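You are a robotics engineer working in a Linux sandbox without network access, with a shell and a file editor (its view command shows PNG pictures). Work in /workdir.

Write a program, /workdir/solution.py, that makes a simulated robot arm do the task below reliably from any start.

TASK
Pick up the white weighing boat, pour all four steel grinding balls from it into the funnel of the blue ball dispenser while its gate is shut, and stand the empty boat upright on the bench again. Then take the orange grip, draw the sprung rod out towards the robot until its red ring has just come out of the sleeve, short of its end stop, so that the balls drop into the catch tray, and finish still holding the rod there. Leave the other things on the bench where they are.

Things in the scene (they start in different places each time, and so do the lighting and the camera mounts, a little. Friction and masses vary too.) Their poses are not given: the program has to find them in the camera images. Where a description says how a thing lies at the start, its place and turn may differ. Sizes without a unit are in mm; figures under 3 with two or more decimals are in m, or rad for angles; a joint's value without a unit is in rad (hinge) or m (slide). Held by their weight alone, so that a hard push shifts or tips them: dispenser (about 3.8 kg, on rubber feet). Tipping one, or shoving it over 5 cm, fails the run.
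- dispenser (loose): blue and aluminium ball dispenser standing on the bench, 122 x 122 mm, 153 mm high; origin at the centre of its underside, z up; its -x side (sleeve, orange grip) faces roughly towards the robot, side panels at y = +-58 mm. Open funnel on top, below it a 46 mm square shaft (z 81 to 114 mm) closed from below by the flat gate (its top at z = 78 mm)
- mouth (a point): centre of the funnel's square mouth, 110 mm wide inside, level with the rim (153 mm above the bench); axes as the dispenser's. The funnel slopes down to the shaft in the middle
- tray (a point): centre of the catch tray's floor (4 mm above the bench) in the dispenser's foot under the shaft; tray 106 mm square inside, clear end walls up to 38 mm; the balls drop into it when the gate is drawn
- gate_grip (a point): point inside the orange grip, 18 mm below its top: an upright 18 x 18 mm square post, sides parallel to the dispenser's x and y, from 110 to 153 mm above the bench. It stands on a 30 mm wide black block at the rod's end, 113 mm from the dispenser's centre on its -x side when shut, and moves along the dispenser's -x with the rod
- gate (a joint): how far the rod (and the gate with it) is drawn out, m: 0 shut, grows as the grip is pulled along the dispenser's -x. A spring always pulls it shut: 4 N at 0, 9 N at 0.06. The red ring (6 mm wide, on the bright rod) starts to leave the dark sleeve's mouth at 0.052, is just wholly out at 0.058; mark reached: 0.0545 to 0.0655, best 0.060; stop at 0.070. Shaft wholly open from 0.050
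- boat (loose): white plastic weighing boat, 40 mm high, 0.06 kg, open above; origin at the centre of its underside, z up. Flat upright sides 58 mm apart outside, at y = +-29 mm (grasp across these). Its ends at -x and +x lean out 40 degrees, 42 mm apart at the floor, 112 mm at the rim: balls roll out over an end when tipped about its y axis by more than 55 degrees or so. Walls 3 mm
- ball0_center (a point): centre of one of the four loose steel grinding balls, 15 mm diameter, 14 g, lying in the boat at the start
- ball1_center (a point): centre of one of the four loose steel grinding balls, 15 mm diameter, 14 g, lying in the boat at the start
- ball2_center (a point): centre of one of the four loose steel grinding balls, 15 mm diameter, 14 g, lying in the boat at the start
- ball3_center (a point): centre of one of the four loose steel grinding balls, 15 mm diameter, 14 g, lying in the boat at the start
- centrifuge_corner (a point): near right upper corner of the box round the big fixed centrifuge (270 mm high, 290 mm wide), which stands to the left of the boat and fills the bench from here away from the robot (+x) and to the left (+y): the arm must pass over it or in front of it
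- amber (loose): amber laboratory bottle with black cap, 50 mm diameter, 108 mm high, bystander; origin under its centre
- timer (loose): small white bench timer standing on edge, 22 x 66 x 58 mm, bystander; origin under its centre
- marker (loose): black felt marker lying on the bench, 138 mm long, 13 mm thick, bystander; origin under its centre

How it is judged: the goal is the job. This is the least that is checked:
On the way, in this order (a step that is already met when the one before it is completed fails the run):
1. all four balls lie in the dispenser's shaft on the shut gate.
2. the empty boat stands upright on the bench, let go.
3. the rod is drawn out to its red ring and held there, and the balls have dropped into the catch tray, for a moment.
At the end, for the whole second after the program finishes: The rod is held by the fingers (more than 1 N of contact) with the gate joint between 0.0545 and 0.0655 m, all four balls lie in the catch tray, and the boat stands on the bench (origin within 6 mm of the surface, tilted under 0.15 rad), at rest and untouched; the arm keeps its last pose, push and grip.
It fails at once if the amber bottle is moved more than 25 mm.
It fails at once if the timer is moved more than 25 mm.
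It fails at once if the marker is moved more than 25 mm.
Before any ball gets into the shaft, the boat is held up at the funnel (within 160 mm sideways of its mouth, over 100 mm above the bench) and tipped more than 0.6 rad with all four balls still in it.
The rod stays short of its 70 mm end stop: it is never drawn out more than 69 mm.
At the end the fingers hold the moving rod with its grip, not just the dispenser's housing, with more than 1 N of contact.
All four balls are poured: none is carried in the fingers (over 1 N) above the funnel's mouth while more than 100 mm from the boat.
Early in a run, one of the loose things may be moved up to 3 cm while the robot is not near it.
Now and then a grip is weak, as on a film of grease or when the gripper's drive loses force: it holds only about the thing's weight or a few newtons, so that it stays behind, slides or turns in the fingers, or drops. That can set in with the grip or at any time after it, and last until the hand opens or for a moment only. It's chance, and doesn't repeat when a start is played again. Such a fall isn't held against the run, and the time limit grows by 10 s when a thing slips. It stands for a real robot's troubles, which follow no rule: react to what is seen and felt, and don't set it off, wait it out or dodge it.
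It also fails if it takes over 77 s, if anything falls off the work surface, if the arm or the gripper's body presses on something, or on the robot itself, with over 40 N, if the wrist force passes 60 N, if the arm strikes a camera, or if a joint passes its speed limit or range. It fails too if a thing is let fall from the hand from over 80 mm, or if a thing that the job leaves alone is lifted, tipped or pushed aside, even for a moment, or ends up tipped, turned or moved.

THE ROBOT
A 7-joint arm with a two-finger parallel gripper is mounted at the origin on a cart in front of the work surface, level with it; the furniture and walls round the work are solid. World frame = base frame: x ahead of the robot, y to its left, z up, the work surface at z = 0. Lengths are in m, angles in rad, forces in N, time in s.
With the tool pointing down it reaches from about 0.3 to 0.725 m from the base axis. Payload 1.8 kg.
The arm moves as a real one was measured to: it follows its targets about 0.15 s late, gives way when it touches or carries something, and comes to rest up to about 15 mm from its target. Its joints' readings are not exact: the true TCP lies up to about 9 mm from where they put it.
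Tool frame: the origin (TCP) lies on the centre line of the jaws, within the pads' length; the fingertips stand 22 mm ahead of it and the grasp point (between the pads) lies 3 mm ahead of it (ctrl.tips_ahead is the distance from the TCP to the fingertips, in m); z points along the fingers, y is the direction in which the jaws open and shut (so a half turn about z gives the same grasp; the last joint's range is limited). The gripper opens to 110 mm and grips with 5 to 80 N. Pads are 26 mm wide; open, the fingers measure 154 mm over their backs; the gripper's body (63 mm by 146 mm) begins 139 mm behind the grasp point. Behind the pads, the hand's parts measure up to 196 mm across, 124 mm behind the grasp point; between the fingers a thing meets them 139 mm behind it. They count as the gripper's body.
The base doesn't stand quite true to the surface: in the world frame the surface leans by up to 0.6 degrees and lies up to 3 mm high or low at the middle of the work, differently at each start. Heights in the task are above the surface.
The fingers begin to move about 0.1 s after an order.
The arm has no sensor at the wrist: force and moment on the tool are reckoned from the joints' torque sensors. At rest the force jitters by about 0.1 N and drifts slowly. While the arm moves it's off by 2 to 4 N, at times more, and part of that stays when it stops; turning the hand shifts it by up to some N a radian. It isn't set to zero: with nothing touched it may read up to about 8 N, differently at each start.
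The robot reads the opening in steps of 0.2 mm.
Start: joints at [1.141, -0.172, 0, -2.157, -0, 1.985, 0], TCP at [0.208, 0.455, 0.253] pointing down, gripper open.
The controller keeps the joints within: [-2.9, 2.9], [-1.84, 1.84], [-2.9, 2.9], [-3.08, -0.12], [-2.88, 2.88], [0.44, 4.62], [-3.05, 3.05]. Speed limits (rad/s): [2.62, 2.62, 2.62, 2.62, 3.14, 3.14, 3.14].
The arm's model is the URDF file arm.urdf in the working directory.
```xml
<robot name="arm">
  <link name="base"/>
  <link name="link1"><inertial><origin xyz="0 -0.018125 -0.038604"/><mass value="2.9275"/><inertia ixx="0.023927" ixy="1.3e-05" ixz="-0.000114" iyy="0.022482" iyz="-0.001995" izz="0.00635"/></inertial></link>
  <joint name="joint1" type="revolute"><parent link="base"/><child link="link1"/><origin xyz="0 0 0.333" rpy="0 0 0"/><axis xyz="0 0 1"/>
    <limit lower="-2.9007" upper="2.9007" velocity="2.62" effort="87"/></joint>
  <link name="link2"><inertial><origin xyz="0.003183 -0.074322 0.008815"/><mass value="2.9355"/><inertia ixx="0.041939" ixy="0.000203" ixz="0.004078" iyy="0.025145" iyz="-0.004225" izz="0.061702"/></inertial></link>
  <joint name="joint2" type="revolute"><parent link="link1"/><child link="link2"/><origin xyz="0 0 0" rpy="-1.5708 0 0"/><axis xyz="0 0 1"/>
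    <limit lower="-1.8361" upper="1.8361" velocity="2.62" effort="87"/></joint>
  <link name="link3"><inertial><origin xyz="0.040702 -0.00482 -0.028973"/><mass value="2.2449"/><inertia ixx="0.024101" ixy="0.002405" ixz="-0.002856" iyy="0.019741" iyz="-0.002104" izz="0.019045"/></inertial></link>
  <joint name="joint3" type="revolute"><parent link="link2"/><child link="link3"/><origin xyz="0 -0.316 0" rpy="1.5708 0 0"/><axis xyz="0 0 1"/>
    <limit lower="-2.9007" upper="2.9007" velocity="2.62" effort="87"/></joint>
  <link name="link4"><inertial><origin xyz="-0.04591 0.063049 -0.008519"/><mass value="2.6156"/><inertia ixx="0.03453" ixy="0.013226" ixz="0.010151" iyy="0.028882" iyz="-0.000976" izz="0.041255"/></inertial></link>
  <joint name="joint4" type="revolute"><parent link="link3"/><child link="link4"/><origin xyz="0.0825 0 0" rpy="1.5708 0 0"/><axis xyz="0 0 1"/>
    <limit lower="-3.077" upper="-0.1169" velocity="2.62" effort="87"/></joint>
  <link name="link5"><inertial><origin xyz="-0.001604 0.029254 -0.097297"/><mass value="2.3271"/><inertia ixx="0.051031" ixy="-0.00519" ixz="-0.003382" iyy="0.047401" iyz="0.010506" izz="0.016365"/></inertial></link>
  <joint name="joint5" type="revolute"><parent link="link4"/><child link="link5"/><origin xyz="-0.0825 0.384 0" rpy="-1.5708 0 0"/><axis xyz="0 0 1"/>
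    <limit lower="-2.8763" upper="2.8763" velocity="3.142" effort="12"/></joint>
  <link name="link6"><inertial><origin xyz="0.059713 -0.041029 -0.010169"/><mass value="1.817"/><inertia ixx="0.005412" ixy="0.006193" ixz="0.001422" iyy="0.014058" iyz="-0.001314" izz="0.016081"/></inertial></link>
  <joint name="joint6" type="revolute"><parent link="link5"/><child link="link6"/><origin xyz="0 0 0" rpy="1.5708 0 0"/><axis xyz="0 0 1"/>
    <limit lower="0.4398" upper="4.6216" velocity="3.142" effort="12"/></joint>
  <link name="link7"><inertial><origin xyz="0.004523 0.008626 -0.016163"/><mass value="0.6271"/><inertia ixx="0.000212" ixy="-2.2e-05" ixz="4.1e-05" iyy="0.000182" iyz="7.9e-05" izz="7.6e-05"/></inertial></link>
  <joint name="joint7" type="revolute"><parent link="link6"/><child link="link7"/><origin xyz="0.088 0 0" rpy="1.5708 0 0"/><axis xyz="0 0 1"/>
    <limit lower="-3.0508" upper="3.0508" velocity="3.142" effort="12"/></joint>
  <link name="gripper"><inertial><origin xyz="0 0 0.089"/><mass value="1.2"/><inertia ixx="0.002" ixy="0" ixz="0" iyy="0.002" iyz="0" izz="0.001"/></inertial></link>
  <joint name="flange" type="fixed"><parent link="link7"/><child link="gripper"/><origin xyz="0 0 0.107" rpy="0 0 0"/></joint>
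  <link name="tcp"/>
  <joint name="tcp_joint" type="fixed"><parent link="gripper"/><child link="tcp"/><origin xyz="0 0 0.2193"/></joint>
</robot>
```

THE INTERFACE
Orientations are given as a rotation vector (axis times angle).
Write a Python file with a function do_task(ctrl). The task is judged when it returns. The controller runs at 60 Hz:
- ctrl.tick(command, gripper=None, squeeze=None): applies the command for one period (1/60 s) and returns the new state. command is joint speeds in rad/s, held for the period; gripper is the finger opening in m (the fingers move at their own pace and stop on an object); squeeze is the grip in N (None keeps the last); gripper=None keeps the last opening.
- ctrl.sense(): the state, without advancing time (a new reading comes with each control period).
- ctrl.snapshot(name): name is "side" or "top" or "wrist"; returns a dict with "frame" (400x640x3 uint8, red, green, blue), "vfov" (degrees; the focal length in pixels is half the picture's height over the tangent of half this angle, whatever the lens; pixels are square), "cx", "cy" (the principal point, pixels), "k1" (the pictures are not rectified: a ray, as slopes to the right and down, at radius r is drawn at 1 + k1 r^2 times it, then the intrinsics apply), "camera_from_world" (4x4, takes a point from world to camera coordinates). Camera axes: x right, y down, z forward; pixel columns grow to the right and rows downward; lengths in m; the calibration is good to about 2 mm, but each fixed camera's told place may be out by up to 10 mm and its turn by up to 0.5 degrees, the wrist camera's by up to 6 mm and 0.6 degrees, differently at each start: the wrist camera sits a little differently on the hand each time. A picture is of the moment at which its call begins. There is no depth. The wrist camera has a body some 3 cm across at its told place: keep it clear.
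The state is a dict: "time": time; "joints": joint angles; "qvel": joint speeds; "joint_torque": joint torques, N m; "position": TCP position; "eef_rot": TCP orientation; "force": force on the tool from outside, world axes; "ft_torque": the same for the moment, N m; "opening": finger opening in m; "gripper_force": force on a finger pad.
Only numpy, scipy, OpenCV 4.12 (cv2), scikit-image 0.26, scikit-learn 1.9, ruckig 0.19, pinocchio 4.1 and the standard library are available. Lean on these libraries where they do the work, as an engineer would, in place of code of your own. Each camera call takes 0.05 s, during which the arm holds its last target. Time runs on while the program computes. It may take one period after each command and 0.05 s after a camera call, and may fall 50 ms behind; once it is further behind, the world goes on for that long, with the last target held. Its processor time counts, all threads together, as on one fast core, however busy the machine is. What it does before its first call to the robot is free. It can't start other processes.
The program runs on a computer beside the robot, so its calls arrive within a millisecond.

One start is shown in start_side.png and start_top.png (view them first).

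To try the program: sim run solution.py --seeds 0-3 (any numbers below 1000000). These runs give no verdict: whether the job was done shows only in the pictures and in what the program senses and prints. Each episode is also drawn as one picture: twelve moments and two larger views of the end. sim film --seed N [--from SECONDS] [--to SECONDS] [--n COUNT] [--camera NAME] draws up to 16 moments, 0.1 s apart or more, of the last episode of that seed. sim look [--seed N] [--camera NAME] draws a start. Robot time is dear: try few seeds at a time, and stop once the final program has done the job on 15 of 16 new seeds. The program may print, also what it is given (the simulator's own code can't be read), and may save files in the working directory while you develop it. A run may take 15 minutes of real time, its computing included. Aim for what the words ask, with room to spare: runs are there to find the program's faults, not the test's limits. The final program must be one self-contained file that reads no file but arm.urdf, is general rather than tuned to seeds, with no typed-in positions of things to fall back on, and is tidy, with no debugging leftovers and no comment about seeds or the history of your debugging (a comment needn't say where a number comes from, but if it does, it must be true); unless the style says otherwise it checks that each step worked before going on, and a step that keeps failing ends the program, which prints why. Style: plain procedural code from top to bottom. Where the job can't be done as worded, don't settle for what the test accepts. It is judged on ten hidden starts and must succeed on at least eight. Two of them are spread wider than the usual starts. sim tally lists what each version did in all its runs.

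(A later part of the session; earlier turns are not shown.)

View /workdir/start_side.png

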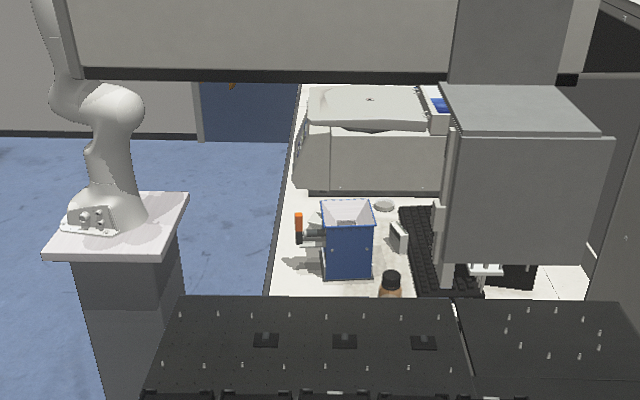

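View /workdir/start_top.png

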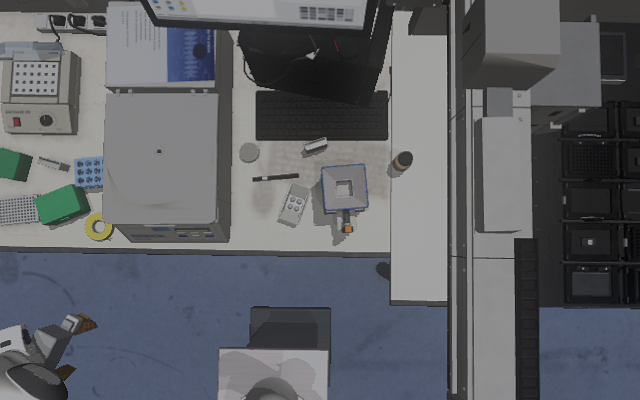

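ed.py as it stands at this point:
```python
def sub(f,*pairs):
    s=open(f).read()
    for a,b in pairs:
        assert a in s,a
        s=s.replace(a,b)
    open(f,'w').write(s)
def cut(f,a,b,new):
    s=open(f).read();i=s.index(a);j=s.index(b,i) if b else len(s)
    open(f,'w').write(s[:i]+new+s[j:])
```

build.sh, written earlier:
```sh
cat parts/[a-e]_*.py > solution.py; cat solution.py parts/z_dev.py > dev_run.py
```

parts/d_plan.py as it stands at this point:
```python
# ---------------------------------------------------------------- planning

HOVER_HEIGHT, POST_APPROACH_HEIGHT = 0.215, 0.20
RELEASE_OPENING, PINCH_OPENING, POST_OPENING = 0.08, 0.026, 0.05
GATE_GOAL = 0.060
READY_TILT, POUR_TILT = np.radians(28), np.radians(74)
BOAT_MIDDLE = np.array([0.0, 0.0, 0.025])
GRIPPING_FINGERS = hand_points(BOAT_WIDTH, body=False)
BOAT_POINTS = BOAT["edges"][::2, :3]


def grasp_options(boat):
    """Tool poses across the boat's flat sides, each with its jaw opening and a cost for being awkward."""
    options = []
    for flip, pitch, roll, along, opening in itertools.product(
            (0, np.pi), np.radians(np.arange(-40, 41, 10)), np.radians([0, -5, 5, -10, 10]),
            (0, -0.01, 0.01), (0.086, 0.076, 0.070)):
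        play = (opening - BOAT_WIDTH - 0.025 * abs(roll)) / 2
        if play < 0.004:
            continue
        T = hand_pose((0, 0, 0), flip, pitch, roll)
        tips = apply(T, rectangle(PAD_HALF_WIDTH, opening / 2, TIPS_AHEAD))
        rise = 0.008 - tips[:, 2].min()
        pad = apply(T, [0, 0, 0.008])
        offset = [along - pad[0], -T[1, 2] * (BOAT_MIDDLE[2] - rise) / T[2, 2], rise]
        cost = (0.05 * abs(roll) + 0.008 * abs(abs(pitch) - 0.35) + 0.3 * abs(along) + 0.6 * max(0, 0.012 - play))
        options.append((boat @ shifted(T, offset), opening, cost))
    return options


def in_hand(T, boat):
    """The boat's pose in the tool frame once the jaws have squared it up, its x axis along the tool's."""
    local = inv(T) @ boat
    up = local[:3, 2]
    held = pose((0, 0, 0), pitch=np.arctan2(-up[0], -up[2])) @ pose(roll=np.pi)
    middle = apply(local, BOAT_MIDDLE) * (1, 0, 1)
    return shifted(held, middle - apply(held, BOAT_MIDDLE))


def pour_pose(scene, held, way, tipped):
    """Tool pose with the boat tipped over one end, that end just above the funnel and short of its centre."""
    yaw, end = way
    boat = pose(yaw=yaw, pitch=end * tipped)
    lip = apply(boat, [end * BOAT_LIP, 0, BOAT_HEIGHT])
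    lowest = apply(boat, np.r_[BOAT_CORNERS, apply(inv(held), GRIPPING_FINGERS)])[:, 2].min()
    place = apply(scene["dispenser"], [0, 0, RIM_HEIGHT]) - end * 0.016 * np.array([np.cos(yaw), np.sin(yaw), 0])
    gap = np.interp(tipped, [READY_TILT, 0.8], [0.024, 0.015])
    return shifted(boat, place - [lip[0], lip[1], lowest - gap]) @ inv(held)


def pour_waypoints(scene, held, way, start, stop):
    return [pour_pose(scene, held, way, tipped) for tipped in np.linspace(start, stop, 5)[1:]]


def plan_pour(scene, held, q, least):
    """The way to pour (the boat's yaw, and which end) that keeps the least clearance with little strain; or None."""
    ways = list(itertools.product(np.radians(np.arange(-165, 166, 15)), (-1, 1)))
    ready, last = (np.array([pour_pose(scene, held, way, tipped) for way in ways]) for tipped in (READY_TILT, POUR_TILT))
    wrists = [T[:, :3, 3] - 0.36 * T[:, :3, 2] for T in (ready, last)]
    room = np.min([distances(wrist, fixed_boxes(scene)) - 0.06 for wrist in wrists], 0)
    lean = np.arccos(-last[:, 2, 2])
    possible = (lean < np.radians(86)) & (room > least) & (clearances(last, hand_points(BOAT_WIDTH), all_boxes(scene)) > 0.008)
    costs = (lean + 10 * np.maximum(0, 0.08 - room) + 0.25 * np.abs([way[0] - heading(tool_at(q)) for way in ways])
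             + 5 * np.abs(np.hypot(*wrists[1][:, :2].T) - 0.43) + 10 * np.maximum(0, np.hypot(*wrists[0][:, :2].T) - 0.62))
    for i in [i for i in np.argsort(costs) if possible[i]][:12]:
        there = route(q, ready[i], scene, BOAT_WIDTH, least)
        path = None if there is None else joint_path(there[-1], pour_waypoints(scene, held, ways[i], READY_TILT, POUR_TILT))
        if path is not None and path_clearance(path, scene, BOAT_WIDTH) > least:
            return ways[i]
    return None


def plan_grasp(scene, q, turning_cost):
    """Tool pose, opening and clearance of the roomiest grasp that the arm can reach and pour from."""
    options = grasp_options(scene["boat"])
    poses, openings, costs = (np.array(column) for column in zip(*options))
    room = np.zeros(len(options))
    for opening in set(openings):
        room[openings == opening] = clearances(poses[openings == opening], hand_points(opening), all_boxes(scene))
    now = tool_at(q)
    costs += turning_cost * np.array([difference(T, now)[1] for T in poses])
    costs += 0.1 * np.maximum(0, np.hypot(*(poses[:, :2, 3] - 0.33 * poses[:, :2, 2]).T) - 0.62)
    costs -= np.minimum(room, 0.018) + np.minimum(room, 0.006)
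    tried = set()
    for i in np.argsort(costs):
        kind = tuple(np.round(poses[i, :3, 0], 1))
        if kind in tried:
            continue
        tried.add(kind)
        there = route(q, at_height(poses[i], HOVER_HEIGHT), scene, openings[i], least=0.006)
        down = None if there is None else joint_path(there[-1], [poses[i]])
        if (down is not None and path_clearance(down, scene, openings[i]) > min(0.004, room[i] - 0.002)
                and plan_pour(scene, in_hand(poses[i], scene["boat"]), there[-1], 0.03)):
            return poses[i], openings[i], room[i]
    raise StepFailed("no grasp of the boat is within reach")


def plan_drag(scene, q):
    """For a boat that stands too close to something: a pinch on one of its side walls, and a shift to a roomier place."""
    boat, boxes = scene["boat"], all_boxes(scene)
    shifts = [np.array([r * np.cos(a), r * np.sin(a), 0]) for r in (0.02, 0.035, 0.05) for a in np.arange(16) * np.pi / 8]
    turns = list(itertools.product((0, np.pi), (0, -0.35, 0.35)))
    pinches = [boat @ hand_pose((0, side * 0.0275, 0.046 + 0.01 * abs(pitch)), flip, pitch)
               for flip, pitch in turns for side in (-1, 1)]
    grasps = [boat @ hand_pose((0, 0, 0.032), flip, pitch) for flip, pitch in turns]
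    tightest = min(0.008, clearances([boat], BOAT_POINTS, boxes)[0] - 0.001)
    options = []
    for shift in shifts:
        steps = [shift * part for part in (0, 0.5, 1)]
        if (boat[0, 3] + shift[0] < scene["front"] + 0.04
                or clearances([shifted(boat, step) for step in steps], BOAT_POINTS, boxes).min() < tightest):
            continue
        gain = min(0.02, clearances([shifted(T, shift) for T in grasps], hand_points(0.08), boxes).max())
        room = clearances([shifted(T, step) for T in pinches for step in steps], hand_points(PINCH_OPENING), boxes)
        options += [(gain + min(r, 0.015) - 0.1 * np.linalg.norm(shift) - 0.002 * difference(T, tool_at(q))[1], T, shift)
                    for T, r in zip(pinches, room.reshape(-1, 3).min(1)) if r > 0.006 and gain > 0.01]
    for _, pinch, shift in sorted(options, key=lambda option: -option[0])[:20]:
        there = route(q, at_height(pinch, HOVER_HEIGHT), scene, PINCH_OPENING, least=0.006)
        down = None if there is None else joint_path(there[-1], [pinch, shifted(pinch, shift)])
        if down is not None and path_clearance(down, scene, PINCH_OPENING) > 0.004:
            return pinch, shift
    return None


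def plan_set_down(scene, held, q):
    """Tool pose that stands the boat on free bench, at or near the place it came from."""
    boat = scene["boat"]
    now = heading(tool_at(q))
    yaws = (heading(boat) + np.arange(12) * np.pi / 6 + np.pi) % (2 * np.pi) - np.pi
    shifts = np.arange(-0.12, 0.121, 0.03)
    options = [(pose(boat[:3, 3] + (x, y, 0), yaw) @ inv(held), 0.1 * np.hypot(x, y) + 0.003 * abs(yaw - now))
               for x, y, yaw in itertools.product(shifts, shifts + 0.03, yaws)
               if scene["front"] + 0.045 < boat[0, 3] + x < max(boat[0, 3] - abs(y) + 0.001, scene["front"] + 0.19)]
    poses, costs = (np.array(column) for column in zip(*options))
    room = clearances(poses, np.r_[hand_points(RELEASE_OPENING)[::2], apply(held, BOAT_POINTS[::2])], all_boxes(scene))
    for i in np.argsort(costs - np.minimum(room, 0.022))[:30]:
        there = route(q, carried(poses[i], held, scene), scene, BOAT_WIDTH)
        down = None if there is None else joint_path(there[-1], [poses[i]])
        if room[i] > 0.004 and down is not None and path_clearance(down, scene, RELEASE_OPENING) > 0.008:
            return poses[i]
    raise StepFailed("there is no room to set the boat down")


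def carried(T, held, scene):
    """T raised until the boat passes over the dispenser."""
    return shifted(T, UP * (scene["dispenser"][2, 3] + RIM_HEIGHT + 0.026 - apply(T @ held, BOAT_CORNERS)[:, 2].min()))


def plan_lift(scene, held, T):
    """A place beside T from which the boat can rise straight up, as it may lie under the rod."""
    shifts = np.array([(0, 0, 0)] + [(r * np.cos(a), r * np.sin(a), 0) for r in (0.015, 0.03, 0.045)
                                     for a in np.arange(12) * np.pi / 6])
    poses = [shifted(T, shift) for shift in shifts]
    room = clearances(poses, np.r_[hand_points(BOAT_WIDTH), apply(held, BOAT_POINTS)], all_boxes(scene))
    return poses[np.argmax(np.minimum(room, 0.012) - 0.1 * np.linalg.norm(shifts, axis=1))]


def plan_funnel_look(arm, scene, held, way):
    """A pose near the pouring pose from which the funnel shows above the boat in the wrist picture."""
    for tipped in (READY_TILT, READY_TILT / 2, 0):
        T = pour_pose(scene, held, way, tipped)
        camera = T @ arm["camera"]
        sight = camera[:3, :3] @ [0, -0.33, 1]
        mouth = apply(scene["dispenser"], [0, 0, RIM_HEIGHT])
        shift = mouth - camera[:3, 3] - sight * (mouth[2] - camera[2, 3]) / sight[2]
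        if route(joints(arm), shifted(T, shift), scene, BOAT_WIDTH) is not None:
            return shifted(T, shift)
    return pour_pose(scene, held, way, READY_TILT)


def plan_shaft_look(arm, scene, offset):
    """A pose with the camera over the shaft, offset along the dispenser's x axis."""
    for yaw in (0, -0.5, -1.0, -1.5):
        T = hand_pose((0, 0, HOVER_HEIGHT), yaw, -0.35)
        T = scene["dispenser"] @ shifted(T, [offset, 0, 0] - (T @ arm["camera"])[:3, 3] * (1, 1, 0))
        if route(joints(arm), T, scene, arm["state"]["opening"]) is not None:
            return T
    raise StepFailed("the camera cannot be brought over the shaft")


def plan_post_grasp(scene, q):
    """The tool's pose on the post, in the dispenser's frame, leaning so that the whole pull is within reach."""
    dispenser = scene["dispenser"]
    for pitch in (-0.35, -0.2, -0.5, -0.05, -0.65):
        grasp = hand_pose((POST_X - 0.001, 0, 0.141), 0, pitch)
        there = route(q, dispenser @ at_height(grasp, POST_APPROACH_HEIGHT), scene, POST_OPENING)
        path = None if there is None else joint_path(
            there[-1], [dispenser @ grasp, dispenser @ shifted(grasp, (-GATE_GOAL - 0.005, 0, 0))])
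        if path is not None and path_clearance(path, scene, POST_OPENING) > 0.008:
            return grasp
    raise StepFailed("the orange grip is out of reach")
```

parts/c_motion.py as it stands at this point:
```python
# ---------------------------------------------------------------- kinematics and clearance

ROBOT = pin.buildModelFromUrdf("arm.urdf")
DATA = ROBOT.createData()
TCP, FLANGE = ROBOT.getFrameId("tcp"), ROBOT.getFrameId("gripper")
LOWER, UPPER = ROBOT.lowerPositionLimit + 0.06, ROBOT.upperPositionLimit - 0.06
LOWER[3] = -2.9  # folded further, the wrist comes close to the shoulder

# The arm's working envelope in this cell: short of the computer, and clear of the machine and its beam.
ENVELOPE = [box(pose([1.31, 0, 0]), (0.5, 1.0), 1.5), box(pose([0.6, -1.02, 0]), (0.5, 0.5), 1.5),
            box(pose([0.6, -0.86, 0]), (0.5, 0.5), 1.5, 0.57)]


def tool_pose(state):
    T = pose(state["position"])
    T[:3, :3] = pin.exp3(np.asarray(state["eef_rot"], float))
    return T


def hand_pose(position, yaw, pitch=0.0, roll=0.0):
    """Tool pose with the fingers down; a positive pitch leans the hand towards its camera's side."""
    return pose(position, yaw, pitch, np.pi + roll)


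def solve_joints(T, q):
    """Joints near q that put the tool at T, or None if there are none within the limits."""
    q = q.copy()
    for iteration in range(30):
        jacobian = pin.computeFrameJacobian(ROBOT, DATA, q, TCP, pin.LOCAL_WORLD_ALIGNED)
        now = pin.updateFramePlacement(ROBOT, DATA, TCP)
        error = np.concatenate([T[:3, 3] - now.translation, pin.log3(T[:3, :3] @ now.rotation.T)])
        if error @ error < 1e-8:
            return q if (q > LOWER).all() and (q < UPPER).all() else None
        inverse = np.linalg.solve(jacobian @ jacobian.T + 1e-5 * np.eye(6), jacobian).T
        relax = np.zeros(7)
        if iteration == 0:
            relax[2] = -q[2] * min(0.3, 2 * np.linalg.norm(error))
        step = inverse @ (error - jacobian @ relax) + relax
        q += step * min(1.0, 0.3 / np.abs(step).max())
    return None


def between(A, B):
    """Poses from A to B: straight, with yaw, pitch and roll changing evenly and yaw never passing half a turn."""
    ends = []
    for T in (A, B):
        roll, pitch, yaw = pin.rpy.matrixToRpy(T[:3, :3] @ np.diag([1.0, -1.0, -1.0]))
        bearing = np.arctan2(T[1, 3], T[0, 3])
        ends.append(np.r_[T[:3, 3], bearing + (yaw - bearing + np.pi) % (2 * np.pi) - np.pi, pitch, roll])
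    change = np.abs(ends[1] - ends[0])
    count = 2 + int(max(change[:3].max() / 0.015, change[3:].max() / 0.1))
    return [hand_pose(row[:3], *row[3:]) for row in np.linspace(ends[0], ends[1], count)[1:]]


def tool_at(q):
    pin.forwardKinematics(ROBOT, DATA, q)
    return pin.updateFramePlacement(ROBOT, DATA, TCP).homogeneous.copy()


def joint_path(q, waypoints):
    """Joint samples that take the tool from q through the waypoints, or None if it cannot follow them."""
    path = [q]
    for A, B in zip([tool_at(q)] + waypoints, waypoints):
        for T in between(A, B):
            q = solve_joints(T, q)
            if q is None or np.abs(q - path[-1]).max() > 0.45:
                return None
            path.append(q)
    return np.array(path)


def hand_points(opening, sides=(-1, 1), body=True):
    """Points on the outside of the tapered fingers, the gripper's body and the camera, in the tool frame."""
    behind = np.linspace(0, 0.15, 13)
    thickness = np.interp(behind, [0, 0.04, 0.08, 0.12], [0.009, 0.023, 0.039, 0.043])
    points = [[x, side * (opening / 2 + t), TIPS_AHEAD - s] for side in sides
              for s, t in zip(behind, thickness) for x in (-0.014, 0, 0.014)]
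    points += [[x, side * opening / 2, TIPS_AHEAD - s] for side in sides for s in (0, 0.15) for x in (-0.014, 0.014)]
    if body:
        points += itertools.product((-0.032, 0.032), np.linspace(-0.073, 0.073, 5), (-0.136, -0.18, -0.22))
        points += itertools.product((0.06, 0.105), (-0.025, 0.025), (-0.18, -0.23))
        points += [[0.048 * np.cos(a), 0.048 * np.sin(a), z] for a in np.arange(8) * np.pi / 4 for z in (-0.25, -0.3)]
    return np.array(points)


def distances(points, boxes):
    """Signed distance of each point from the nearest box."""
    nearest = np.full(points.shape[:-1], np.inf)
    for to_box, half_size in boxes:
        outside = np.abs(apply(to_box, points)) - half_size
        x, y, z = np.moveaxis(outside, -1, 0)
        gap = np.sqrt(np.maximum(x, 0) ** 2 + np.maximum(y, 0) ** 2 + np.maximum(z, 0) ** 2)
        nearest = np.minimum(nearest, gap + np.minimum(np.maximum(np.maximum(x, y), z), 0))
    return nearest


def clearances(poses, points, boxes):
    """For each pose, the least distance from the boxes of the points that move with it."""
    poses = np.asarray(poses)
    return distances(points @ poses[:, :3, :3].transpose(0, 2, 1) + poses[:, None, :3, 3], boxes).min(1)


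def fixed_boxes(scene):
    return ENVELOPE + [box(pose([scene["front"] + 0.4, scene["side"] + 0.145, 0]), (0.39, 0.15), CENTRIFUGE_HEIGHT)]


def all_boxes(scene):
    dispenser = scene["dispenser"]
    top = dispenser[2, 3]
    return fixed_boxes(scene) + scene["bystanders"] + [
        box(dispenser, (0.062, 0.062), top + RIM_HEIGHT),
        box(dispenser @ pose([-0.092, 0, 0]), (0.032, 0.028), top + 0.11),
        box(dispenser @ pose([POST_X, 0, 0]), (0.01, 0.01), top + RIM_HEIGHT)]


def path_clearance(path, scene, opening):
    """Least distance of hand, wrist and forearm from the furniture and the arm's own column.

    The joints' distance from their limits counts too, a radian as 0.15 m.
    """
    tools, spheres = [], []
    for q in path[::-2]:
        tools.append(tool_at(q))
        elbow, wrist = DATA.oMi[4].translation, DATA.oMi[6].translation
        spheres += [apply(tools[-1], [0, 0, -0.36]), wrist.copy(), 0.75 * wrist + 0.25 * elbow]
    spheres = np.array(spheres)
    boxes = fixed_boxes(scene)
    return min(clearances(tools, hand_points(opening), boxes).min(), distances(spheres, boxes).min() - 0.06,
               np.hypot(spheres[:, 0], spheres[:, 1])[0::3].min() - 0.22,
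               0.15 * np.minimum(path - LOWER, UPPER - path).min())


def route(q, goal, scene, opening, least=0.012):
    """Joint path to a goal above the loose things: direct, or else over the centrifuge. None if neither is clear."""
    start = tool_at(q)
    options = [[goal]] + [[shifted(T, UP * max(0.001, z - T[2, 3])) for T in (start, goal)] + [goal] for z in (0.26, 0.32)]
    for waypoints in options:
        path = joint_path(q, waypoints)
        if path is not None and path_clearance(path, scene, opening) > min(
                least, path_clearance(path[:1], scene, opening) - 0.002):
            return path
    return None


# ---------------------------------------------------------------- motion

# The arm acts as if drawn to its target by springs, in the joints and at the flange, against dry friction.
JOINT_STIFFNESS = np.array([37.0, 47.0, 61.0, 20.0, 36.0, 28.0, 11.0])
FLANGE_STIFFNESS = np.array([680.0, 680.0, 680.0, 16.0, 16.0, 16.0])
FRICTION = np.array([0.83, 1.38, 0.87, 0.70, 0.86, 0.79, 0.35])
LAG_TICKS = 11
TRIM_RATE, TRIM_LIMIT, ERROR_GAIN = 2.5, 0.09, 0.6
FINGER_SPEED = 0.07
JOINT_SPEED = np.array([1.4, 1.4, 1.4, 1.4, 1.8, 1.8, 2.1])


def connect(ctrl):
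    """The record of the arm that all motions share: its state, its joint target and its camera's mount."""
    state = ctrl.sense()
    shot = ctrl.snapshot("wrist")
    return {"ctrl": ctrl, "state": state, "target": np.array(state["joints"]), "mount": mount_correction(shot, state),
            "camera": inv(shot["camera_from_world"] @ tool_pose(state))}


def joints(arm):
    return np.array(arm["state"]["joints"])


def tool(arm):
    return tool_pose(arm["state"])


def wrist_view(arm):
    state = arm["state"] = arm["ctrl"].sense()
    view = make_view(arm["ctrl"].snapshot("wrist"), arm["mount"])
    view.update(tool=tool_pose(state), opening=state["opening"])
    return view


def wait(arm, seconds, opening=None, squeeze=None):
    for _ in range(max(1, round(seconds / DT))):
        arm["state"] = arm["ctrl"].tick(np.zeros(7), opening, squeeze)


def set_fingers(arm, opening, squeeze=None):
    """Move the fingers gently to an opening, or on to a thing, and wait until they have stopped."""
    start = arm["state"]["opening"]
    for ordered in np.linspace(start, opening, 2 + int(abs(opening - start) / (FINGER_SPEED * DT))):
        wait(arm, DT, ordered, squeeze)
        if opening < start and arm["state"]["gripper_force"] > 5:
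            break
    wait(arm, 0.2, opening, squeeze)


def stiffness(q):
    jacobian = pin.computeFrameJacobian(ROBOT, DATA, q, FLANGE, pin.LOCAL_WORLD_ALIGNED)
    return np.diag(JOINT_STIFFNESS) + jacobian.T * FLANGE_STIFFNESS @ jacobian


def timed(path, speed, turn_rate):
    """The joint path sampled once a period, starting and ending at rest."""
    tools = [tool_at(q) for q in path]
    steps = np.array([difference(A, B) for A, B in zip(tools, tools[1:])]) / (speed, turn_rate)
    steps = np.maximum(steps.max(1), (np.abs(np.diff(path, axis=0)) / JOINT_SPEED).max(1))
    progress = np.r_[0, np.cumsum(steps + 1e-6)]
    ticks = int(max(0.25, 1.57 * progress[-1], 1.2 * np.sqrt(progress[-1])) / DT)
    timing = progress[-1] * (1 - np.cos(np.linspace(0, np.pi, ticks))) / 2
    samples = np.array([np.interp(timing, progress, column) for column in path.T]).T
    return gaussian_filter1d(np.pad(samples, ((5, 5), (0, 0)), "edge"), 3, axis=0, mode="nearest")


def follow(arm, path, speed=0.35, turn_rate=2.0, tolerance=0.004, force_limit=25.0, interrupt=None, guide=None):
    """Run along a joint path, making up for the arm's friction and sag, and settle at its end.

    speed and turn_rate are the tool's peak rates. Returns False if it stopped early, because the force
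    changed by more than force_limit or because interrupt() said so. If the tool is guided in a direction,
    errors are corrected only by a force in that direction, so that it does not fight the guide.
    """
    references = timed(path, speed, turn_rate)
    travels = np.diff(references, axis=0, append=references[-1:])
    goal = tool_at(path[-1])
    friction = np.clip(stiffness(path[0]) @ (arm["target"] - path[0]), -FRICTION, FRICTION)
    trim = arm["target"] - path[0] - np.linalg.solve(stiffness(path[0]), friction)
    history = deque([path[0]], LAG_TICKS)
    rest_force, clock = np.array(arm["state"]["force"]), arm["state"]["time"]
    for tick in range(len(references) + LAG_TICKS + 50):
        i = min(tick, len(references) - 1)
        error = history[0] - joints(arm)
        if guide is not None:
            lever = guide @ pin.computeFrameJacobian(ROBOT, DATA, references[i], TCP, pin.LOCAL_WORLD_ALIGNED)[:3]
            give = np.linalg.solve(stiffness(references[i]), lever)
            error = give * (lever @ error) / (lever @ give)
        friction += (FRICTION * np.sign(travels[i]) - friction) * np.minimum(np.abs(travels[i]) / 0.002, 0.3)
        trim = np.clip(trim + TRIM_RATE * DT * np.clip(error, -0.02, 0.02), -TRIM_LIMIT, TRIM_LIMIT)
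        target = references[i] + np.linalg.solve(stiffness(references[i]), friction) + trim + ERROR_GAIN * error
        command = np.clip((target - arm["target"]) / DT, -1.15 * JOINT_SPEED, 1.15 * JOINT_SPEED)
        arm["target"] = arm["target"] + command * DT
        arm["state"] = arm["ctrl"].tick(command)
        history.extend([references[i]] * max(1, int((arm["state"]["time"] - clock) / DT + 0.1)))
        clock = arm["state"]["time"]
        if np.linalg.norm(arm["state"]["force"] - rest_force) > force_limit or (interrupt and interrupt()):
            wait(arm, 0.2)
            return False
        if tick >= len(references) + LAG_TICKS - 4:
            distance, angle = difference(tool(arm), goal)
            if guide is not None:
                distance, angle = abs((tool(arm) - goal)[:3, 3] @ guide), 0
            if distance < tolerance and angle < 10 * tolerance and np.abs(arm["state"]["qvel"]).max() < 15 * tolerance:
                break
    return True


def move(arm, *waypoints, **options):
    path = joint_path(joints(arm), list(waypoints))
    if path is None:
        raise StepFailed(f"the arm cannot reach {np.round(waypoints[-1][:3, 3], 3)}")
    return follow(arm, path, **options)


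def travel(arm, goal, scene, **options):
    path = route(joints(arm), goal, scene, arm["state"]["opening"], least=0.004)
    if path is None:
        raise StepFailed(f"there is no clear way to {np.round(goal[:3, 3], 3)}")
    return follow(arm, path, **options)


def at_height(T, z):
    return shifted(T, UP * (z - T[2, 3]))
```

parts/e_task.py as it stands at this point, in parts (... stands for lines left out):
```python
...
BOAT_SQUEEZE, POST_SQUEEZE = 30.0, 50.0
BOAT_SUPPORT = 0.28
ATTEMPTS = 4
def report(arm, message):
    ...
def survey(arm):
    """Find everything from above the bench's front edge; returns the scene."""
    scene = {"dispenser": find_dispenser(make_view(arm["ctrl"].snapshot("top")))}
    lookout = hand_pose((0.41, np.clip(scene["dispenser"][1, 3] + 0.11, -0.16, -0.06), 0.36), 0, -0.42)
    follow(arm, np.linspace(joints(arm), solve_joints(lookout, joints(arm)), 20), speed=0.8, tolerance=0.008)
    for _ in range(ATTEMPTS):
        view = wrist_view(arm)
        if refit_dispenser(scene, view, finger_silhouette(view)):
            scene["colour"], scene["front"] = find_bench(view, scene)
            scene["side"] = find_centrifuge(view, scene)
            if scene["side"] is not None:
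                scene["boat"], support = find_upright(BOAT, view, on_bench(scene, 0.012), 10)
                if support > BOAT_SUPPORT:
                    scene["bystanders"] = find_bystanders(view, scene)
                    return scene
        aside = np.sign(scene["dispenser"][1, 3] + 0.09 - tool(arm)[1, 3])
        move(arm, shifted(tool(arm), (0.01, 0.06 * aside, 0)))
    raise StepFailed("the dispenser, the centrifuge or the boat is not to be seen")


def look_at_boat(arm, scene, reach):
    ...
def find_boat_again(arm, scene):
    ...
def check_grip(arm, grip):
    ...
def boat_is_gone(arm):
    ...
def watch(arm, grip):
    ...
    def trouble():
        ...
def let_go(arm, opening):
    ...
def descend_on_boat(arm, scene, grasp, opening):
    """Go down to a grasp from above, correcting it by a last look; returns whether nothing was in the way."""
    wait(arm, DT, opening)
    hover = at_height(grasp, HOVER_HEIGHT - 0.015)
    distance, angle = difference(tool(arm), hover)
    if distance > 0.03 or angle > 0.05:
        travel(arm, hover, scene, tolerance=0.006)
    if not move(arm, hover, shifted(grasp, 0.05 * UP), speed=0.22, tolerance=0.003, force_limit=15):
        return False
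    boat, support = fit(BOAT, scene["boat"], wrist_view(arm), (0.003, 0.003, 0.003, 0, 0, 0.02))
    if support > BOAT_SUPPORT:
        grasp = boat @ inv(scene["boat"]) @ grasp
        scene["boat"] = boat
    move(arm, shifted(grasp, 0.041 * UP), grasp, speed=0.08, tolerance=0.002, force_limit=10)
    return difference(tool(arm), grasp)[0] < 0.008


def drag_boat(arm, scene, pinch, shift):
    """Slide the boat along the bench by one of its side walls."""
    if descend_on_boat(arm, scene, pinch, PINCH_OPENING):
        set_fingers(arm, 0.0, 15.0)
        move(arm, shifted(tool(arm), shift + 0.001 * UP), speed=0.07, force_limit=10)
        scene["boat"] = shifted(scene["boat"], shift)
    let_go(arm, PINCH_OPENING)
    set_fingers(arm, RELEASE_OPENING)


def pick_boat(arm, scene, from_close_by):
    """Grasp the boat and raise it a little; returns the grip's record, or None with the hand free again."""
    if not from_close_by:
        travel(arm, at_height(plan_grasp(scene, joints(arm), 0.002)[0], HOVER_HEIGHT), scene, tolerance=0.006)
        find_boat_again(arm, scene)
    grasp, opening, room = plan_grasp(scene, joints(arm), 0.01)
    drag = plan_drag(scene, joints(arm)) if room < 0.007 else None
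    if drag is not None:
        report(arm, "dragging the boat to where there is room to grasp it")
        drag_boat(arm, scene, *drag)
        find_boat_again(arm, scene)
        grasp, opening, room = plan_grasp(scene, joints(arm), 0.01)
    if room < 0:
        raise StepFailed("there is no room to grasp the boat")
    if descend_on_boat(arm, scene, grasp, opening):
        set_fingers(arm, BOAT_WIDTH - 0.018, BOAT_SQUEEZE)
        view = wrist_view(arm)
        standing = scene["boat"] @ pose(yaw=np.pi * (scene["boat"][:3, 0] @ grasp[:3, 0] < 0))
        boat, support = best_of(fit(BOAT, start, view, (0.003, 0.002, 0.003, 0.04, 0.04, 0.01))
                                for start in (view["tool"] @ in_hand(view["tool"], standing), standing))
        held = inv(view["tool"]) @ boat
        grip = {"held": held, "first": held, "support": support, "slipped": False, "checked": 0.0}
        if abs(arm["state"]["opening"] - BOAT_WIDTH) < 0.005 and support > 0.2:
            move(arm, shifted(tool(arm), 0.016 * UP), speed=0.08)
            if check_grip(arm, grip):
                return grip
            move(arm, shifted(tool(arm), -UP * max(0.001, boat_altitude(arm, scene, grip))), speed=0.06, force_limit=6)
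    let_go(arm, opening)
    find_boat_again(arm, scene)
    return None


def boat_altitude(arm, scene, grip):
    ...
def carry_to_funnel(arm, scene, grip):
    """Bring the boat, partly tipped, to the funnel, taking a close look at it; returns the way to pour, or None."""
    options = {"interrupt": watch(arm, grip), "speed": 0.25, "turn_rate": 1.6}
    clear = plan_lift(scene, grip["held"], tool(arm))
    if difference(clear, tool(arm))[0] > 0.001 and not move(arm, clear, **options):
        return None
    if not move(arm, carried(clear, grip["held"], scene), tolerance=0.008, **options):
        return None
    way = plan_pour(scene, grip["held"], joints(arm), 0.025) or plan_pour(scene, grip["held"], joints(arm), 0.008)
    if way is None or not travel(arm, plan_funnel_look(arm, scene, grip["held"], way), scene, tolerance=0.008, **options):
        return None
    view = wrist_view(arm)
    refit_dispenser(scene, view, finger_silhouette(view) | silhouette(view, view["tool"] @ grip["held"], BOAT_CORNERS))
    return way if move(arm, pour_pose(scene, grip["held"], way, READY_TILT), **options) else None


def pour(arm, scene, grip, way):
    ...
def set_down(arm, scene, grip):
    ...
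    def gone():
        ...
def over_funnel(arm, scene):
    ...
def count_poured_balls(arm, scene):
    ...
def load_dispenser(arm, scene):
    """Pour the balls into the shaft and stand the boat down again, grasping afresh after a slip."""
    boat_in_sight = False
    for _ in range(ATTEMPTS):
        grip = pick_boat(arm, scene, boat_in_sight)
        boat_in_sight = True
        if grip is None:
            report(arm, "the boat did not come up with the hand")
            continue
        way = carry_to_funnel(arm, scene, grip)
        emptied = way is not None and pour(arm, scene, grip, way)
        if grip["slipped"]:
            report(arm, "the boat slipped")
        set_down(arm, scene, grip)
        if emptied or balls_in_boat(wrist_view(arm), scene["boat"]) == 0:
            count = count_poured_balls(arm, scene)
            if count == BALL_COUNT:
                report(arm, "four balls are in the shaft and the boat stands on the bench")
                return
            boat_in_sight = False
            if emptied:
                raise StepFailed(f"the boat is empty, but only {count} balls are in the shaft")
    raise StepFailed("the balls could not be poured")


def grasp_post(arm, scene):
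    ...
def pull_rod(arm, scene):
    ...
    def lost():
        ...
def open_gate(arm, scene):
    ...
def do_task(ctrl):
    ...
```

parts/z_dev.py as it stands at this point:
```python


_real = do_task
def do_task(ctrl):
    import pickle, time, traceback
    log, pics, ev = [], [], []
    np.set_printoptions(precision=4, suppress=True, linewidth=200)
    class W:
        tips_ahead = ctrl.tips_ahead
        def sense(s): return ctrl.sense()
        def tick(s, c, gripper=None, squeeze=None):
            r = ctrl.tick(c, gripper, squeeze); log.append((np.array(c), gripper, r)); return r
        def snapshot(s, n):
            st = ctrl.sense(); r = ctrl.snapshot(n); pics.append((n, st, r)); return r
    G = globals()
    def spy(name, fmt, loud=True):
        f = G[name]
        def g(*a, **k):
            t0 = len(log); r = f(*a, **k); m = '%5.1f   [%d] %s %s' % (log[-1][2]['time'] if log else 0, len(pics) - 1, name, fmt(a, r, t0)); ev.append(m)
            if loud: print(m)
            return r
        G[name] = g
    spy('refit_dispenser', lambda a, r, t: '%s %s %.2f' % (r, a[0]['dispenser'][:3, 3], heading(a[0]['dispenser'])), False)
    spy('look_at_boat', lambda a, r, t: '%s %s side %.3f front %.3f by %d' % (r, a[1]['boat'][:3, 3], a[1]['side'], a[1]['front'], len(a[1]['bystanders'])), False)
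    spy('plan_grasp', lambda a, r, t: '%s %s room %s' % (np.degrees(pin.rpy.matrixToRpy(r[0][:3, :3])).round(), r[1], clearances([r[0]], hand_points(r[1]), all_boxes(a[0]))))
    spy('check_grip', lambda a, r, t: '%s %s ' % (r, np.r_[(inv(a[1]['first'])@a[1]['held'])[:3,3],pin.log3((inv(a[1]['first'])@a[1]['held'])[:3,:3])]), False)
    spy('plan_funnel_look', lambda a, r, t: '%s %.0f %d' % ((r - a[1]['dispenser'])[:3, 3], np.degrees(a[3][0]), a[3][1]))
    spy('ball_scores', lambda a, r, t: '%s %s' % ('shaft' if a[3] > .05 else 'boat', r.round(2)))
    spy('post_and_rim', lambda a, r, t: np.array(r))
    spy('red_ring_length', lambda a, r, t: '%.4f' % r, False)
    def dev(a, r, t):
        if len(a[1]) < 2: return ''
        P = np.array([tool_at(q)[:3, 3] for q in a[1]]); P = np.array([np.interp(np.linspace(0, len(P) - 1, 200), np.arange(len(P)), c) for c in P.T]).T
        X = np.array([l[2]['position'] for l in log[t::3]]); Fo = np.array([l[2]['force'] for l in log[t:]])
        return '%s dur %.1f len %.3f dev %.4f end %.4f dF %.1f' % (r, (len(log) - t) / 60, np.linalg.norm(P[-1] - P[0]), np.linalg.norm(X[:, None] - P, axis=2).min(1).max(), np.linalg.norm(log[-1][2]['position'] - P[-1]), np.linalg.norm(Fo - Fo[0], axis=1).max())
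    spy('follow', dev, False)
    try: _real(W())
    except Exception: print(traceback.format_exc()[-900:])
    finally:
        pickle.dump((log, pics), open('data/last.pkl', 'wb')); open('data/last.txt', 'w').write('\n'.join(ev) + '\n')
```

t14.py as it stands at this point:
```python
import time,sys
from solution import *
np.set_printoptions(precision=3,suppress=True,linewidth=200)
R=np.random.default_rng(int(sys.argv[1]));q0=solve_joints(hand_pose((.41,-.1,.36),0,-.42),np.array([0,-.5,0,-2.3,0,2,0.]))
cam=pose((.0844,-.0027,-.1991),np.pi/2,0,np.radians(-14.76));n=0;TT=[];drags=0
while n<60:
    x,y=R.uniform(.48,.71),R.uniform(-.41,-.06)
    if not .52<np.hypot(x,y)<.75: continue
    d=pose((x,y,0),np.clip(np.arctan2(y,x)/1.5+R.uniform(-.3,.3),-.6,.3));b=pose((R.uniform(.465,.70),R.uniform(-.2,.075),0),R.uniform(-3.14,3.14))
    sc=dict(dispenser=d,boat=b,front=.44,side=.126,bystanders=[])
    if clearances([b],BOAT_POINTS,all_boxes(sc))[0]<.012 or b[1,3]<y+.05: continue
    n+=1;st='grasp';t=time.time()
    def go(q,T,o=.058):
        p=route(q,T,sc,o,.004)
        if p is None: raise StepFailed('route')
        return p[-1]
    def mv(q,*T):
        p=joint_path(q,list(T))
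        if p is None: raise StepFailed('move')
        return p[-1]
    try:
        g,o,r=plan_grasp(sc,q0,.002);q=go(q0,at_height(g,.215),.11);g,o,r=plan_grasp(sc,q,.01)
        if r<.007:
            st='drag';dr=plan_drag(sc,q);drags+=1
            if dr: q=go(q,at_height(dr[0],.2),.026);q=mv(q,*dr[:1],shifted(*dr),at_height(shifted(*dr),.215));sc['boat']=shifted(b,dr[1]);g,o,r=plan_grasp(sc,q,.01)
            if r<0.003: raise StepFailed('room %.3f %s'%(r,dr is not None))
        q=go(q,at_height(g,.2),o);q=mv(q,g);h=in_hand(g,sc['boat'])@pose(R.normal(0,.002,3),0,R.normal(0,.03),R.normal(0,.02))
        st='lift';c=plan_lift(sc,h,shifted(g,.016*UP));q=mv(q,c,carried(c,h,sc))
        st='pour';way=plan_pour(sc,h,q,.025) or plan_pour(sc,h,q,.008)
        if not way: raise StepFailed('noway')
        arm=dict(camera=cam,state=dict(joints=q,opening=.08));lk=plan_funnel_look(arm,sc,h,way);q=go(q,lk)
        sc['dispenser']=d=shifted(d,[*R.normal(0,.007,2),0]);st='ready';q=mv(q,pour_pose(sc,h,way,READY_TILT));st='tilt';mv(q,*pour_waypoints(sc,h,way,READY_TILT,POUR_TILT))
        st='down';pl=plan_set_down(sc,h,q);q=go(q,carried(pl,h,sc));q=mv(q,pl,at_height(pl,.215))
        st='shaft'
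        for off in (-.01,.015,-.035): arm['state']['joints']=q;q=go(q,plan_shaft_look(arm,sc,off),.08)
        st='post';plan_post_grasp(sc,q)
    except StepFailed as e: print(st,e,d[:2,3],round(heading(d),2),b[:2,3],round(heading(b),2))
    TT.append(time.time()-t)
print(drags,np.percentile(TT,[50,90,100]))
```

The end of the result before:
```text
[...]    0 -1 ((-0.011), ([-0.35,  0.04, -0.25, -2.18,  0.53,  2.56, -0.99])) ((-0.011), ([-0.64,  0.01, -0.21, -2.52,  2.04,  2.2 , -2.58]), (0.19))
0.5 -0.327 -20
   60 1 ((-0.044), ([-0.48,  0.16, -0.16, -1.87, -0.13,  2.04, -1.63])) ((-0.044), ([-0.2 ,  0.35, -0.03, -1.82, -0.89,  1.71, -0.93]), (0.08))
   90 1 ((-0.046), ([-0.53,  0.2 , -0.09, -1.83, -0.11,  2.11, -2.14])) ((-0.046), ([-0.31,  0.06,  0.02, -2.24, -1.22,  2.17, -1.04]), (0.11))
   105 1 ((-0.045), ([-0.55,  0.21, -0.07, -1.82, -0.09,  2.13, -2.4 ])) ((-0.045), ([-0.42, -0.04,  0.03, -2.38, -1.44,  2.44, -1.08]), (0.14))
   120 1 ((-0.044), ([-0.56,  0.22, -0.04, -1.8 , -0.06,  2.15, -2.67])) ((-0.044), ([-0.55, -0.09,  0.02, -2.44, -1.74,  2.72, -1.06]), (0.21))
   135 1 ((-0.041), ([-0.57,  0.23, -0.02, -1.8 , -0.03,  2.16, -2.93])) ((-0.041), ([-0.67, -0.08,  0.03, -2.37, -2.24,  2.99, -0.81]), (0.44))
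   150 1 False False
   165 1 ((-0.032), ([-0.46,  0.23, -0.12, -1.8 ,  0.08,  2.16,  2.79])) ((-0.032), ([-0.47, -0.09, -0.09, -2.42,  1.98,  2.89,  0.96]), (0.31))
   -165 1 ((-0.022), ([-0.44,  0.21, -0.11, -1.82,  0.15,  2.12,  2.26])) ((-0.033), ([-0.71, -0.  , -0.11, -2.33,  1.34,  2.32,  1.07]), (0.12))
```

```bash
cd /workdir; python - <<'E'
from ed import *
f='parts/d_plan.py'
sub(f,("np.radians(28), np.radians(74)","np.radians(35), np.radians(74)"),("0.215, 0.20","0.215, 0.192"),
("        if path is not None and path_clearance(path, scene, BOAT_WIDTH) > least:","        if (path is not None and np.abs(np.diff(path, axis=0)).max() < 0.2 - least\n                and path_clearance(path, scene, BOAT_WIDTH) > least):"),
("that the arm can reach and pour from.","that the arm can reach and pour from; or None."),
("""    tried = set()
    for i in np.argsort(costs):
        kind = tuple(np.round(poses[i, :3, 0], 1))
        if kind in tried:
            continue
        tried.add(kind)
""","""    best_of_kind = {}
    for i in np.argsort(costs):
        best_of_kind.setdefault(tuple(np.round(poses[i, :3, 0], 1)), i)
    for pour_clearance, i in itertools.product((0.03, 0.012), best_of_kind.values()):
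"""),("there[-1], 0.03)","there[-1], pour_clearance)"),('''    raise StepFailed("no grasp of the boat is within reach")''',"    return None"),
("""    pinches = [boat @ hand_pose((0, side * 0.0275, 0.046 + 0.01 * abs(pitch)), flip, pitch)
               for flip, pitch in turns for side in (-1, 1)]
""","""    pinches = [boat @ hand_pose((0, side * 0.0275, 0.033 + 0.01 * abs(pitch)), flip, pitch, roll) @ pose((0, 0, -0.013))
               for flip, pitch in turns for side in (-1, 1) for roll in (0, -0.15, 0.15)]
    costs = [0.002 * difference(T, tool_at(q))[1] + 0.04 * abs(T[2, 1]) for T in pinches]
"""),("""        options += [(gain + min(r, 0.015) - 0.1 * np.linalg.norm(shift) - 0.002 * difference(T, tool_at(q))[1], T, shift)
                    for T, r in zip(pinches, room.reshape(-1, 3).min(1)) if r > 0.006 and gain > 0.01]""",
"""        options += [(gain + min(r, 0.015) - 0.1 * np.linalg.norm(shift) - cost, T, shift)
                    for T, cost, r in zip(pinches, costs, room.reshape(-1, 3).min(1)) if r > 0.005 and gain > 0.008]"""),
("for r in (0.02, 0.035, 0.05) for a in np.arange(16) * np.pi / 8]","for r in (0.02, 0.035, 0.05, 0.08, 0.12)\n              for a in np.arange(12) * np.pi / 6]"),
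("steps = [shift * part for part in (0, 0.5, 1)]","steps = [shift * part for part in (0, 0.33, 0.67, 1)]"),("room.reshape(-1, 3)","room.reshape(-1, len(steps))"),
("""        room = clearances([shifted(T, step) for T in pinches""","""        if gain < 0.008:
            continue
        room = clearances([shifted(T, step) for T in pinches"""),(" and gain > 0.008]","]"),
("        if (boat[0, 3] + shift[0] < scene[\"front\"] + 0.04\n","        if (not min(0, scene[\"front\"] + 0.04 - boat[0, 3]) - 0.001 < shift[0] < max(0.001, scene[\"front\"] + 0.19 - boat[0, 3])\n"),
("    for pitch in (-0.35, -0.2, -0.5, -0.05, -0.65):","    for least, pitch in itertools.product((0.012, -0.005), (-0.35, -0.2, -0.5, -0.05, -0.65, 0.1)):"),
("POST_APPROACH_HEIGHT), scene, POST_OPENING)","POST_APPROACH_HEIGHT), scene, POST_OPENING, least)"),("POST_OPENING) > 0.008:","POST_OPENING) > least:"))
f='parts/c_motion.py'
cut(f,"def travel(","def at_height",'''def travel(arm, goal, scene, **options):
    for least in (0.006, -0.008):
        path = route(joints(arm), goal, scene, arm["state"]["opening"], least)
        if path is not None:
            return follow(arm, path, **options)
    raise StepFailed(f"there is no clear way to {np.round(goal[:3, 3], 3)}")


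''')
f='parts/e_task.py'
cut(f,"def pick_boat","    if descend_on_boat(arm, scene, grasp",'''def hover_over_boat(arm, scene):
    """Go to where the boat would be taken from, and look at it from there."""
    plan = plan_grasp(scene, joints(arm), 0.002) or plan_drag(scene, joints(arm))
    if plan is None:
        raise StepFailed("the boat is out of reach")
    if arm["state"]["opening"] > 0.09:
        wait(arm, DT, 0.086)
    travel(arm, at_height(plan[0], HOVER_HEIGHT), scene, tolerance=0.006)
    find_boat_again(arm, scene)


def make_room(arm, scene):
    """A grasp and its opening, after dragging the boat clear if it stands too close to something."""
    plan = plan_grasp(scene, joints(arm), 0.01)
    drag = plan_drag(scene, joints(arm)) if plan is None or plan[2] < 0.007 else None
    if drag is not None:
        report(arm, "dragging the boat to where there is room to grasp it")
        drag_boat(arm, scene, *drag)
        find_boat_again(arm, scene)
        plan = plan_grasp(scene, joints(arm), 0.01)
    if plan is None or plan[2] < -0.002:
        raise StepFailed("there is no room to grasp the boat")
    return plan[:2]


def pick_boat(arm, scene):
    """Grasp the boat and raise it a little; returns the grip's record, or None with the hand free again."""
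    grasp, opening = make_room(arm, scene)
''')
sub(f,("""    if arm["state"]["opening"] > 0.09:
        wait(arm, DT, 0.086)
""",""),("    follow(arm, np.linspace(joints(arm), solve","    wait(arm, DT, 0.086)\n    follow(arm, np.linspace(joints(arm), solve"),
("""    wait(arm, DT, opening)
    hover =""","""    wait(arm, 0.25 if opening < arm["state"]["opening"] - 0.02 else DT, opening)
    hover ="""),
("""    boat_in_sight = False
    for _ in range(ATTEMPTS):
        grip = pick_boat(arm, scene, boat_in_sight)
        boat_in_sight = True
""","""    hover_over_boat(arm, scene)
    for _ in range(ATTEMPTS):
        grip = pick_boat(arm, scene)
"""),("""            boat_in_sight = False
            if emptied:
                raise StepFailed(f"the boat is empty, but only {count} balls are in the shaft")
""","""            if emptied:
                raise StepFailed(f"the boat is empty, but only {count} balls are in the shaft")
            hover_over_boat(arm, scene)
"""),("""    let_go(arm, PINCH_OPENING)
    set_fingers(arm, RELEASE_OPENING)
""","""    let_go(arm, PINCH_OPENING)
    wait(arm, 0.3, 0.07)
"""),("""joints(arm), 0.008)""","""joints(arm), 0.0)"""))
sub('parts/z_dev.py',("lambda a, r, t: '%s %s room %s'","lambda a, r, t: r and '%s %s room %s'"))
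sub('t14.py',("p=route(q,T,sc,o,.004)","p=route(q,T,sc,o,.006)\n        if p is None: p=route(q,T,sc,o,-.008)"),
("g,o,r=plan_grasp(sc,q0,.002);q=go(q0,at_height(g,.215),.11);g,o,r=plan_grasp(sc,q,.01)","pl=plan_grasp(sc,q0,.002) or plan_drag(sc,q0)\n        if not pl: raise StepFailed('none')\n        q=go(q0,at_height(pl[0],.215),.086);g,o,r=plan_grasp(sc,q,.01) or (0,0,-1)"),
("g,o,r=plan_grasp(sc,q,.01)\n","g,o,r=plan_grasp(sc,q,.01) or (0,0,-1)\n"),("q,.008)","q,0.)"))
E
sh build.sh; for i in 1 2 3 4; do OMP_NUM_THREADS=1 python t14.py $i > o$i.txt & done; wait; cat o?.txt
```

```text
tilt move [ 0.618 -0.399] -0.57 [ 0.624 -0.043] -2.14
drag room -0.009 False [ 0.563 -0.101] -0.29 [0.597 0.014] 2.7
tilt move [ 0.595 -0.401] -0.12 [ 0.689 -0.066] -2.8
tilt move [ 0.625 -0.374] -0.56 [0.629 0.027] 0.85
4 [0.257 0.353 1.942]
drag room -0.011 False [ 0.518 -0.096] -0.3 [0.517 0.021] 2.93
pour noway [ 0.489 -0.405] -0.23 [ 0.675 -0.151] 2.65
tilt move [ 0.608 -0.403] -0.23 [0.498 0.06 ] -2.86
tilt move [ 0.578 -0.355] -0.52 [0.581 0.041] -2.31
grasp none [ 0.566 -0.11 ] 0.04 [0.608 0.065] 2.87
3 [0.246 0.368 1.498]
shaft the camera cannot be brought over the shaft [ 0.497 -0.329] -0.21 [ 0.602 -0.174] -0.42
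tilt move [ 0.667 -0.271] -0.27 [ 0.571 -0.143] -2.85
pour noway [ 0.553 -0.369] -0.19 [ 0.686 -0.021] 2.92
tilt move [ 0.571 -0.378] -0.17 [ 0.693 -0.045] -2.55
6 [0.253 0.407 1.377]
grasp none [ 0.627 -0.081] -0.04 [0.528 0.056] -0.05
tilt move [ 0.59  -0.371] -0.27 [ 0.58  -0.062] 0.61
drag room -0.009 False [ 0.536 -0.073] -0.25 [0.591 0.029] 3.06
tilt move [ 0.675 -0.315] -0.35 [ 0.496 -0.19 ] 1.58
tilt move [ 0.672 -0.26 ] -0.15 [ 0.573 -0.014] 2.52
tilt move [ 0.595 -0.381] -0.22 [0.682 0.017] -1.75
pour noway [ 0.58  -0.387] -0.38 [ 0.589 -0.126] -2.43
shaft the camera cannot be brought over the shaft [ 0.527 -0.416] -0.6 [ 0.659 -0.19 ] -0.19
3 [0.254 0.373 1.614]
```

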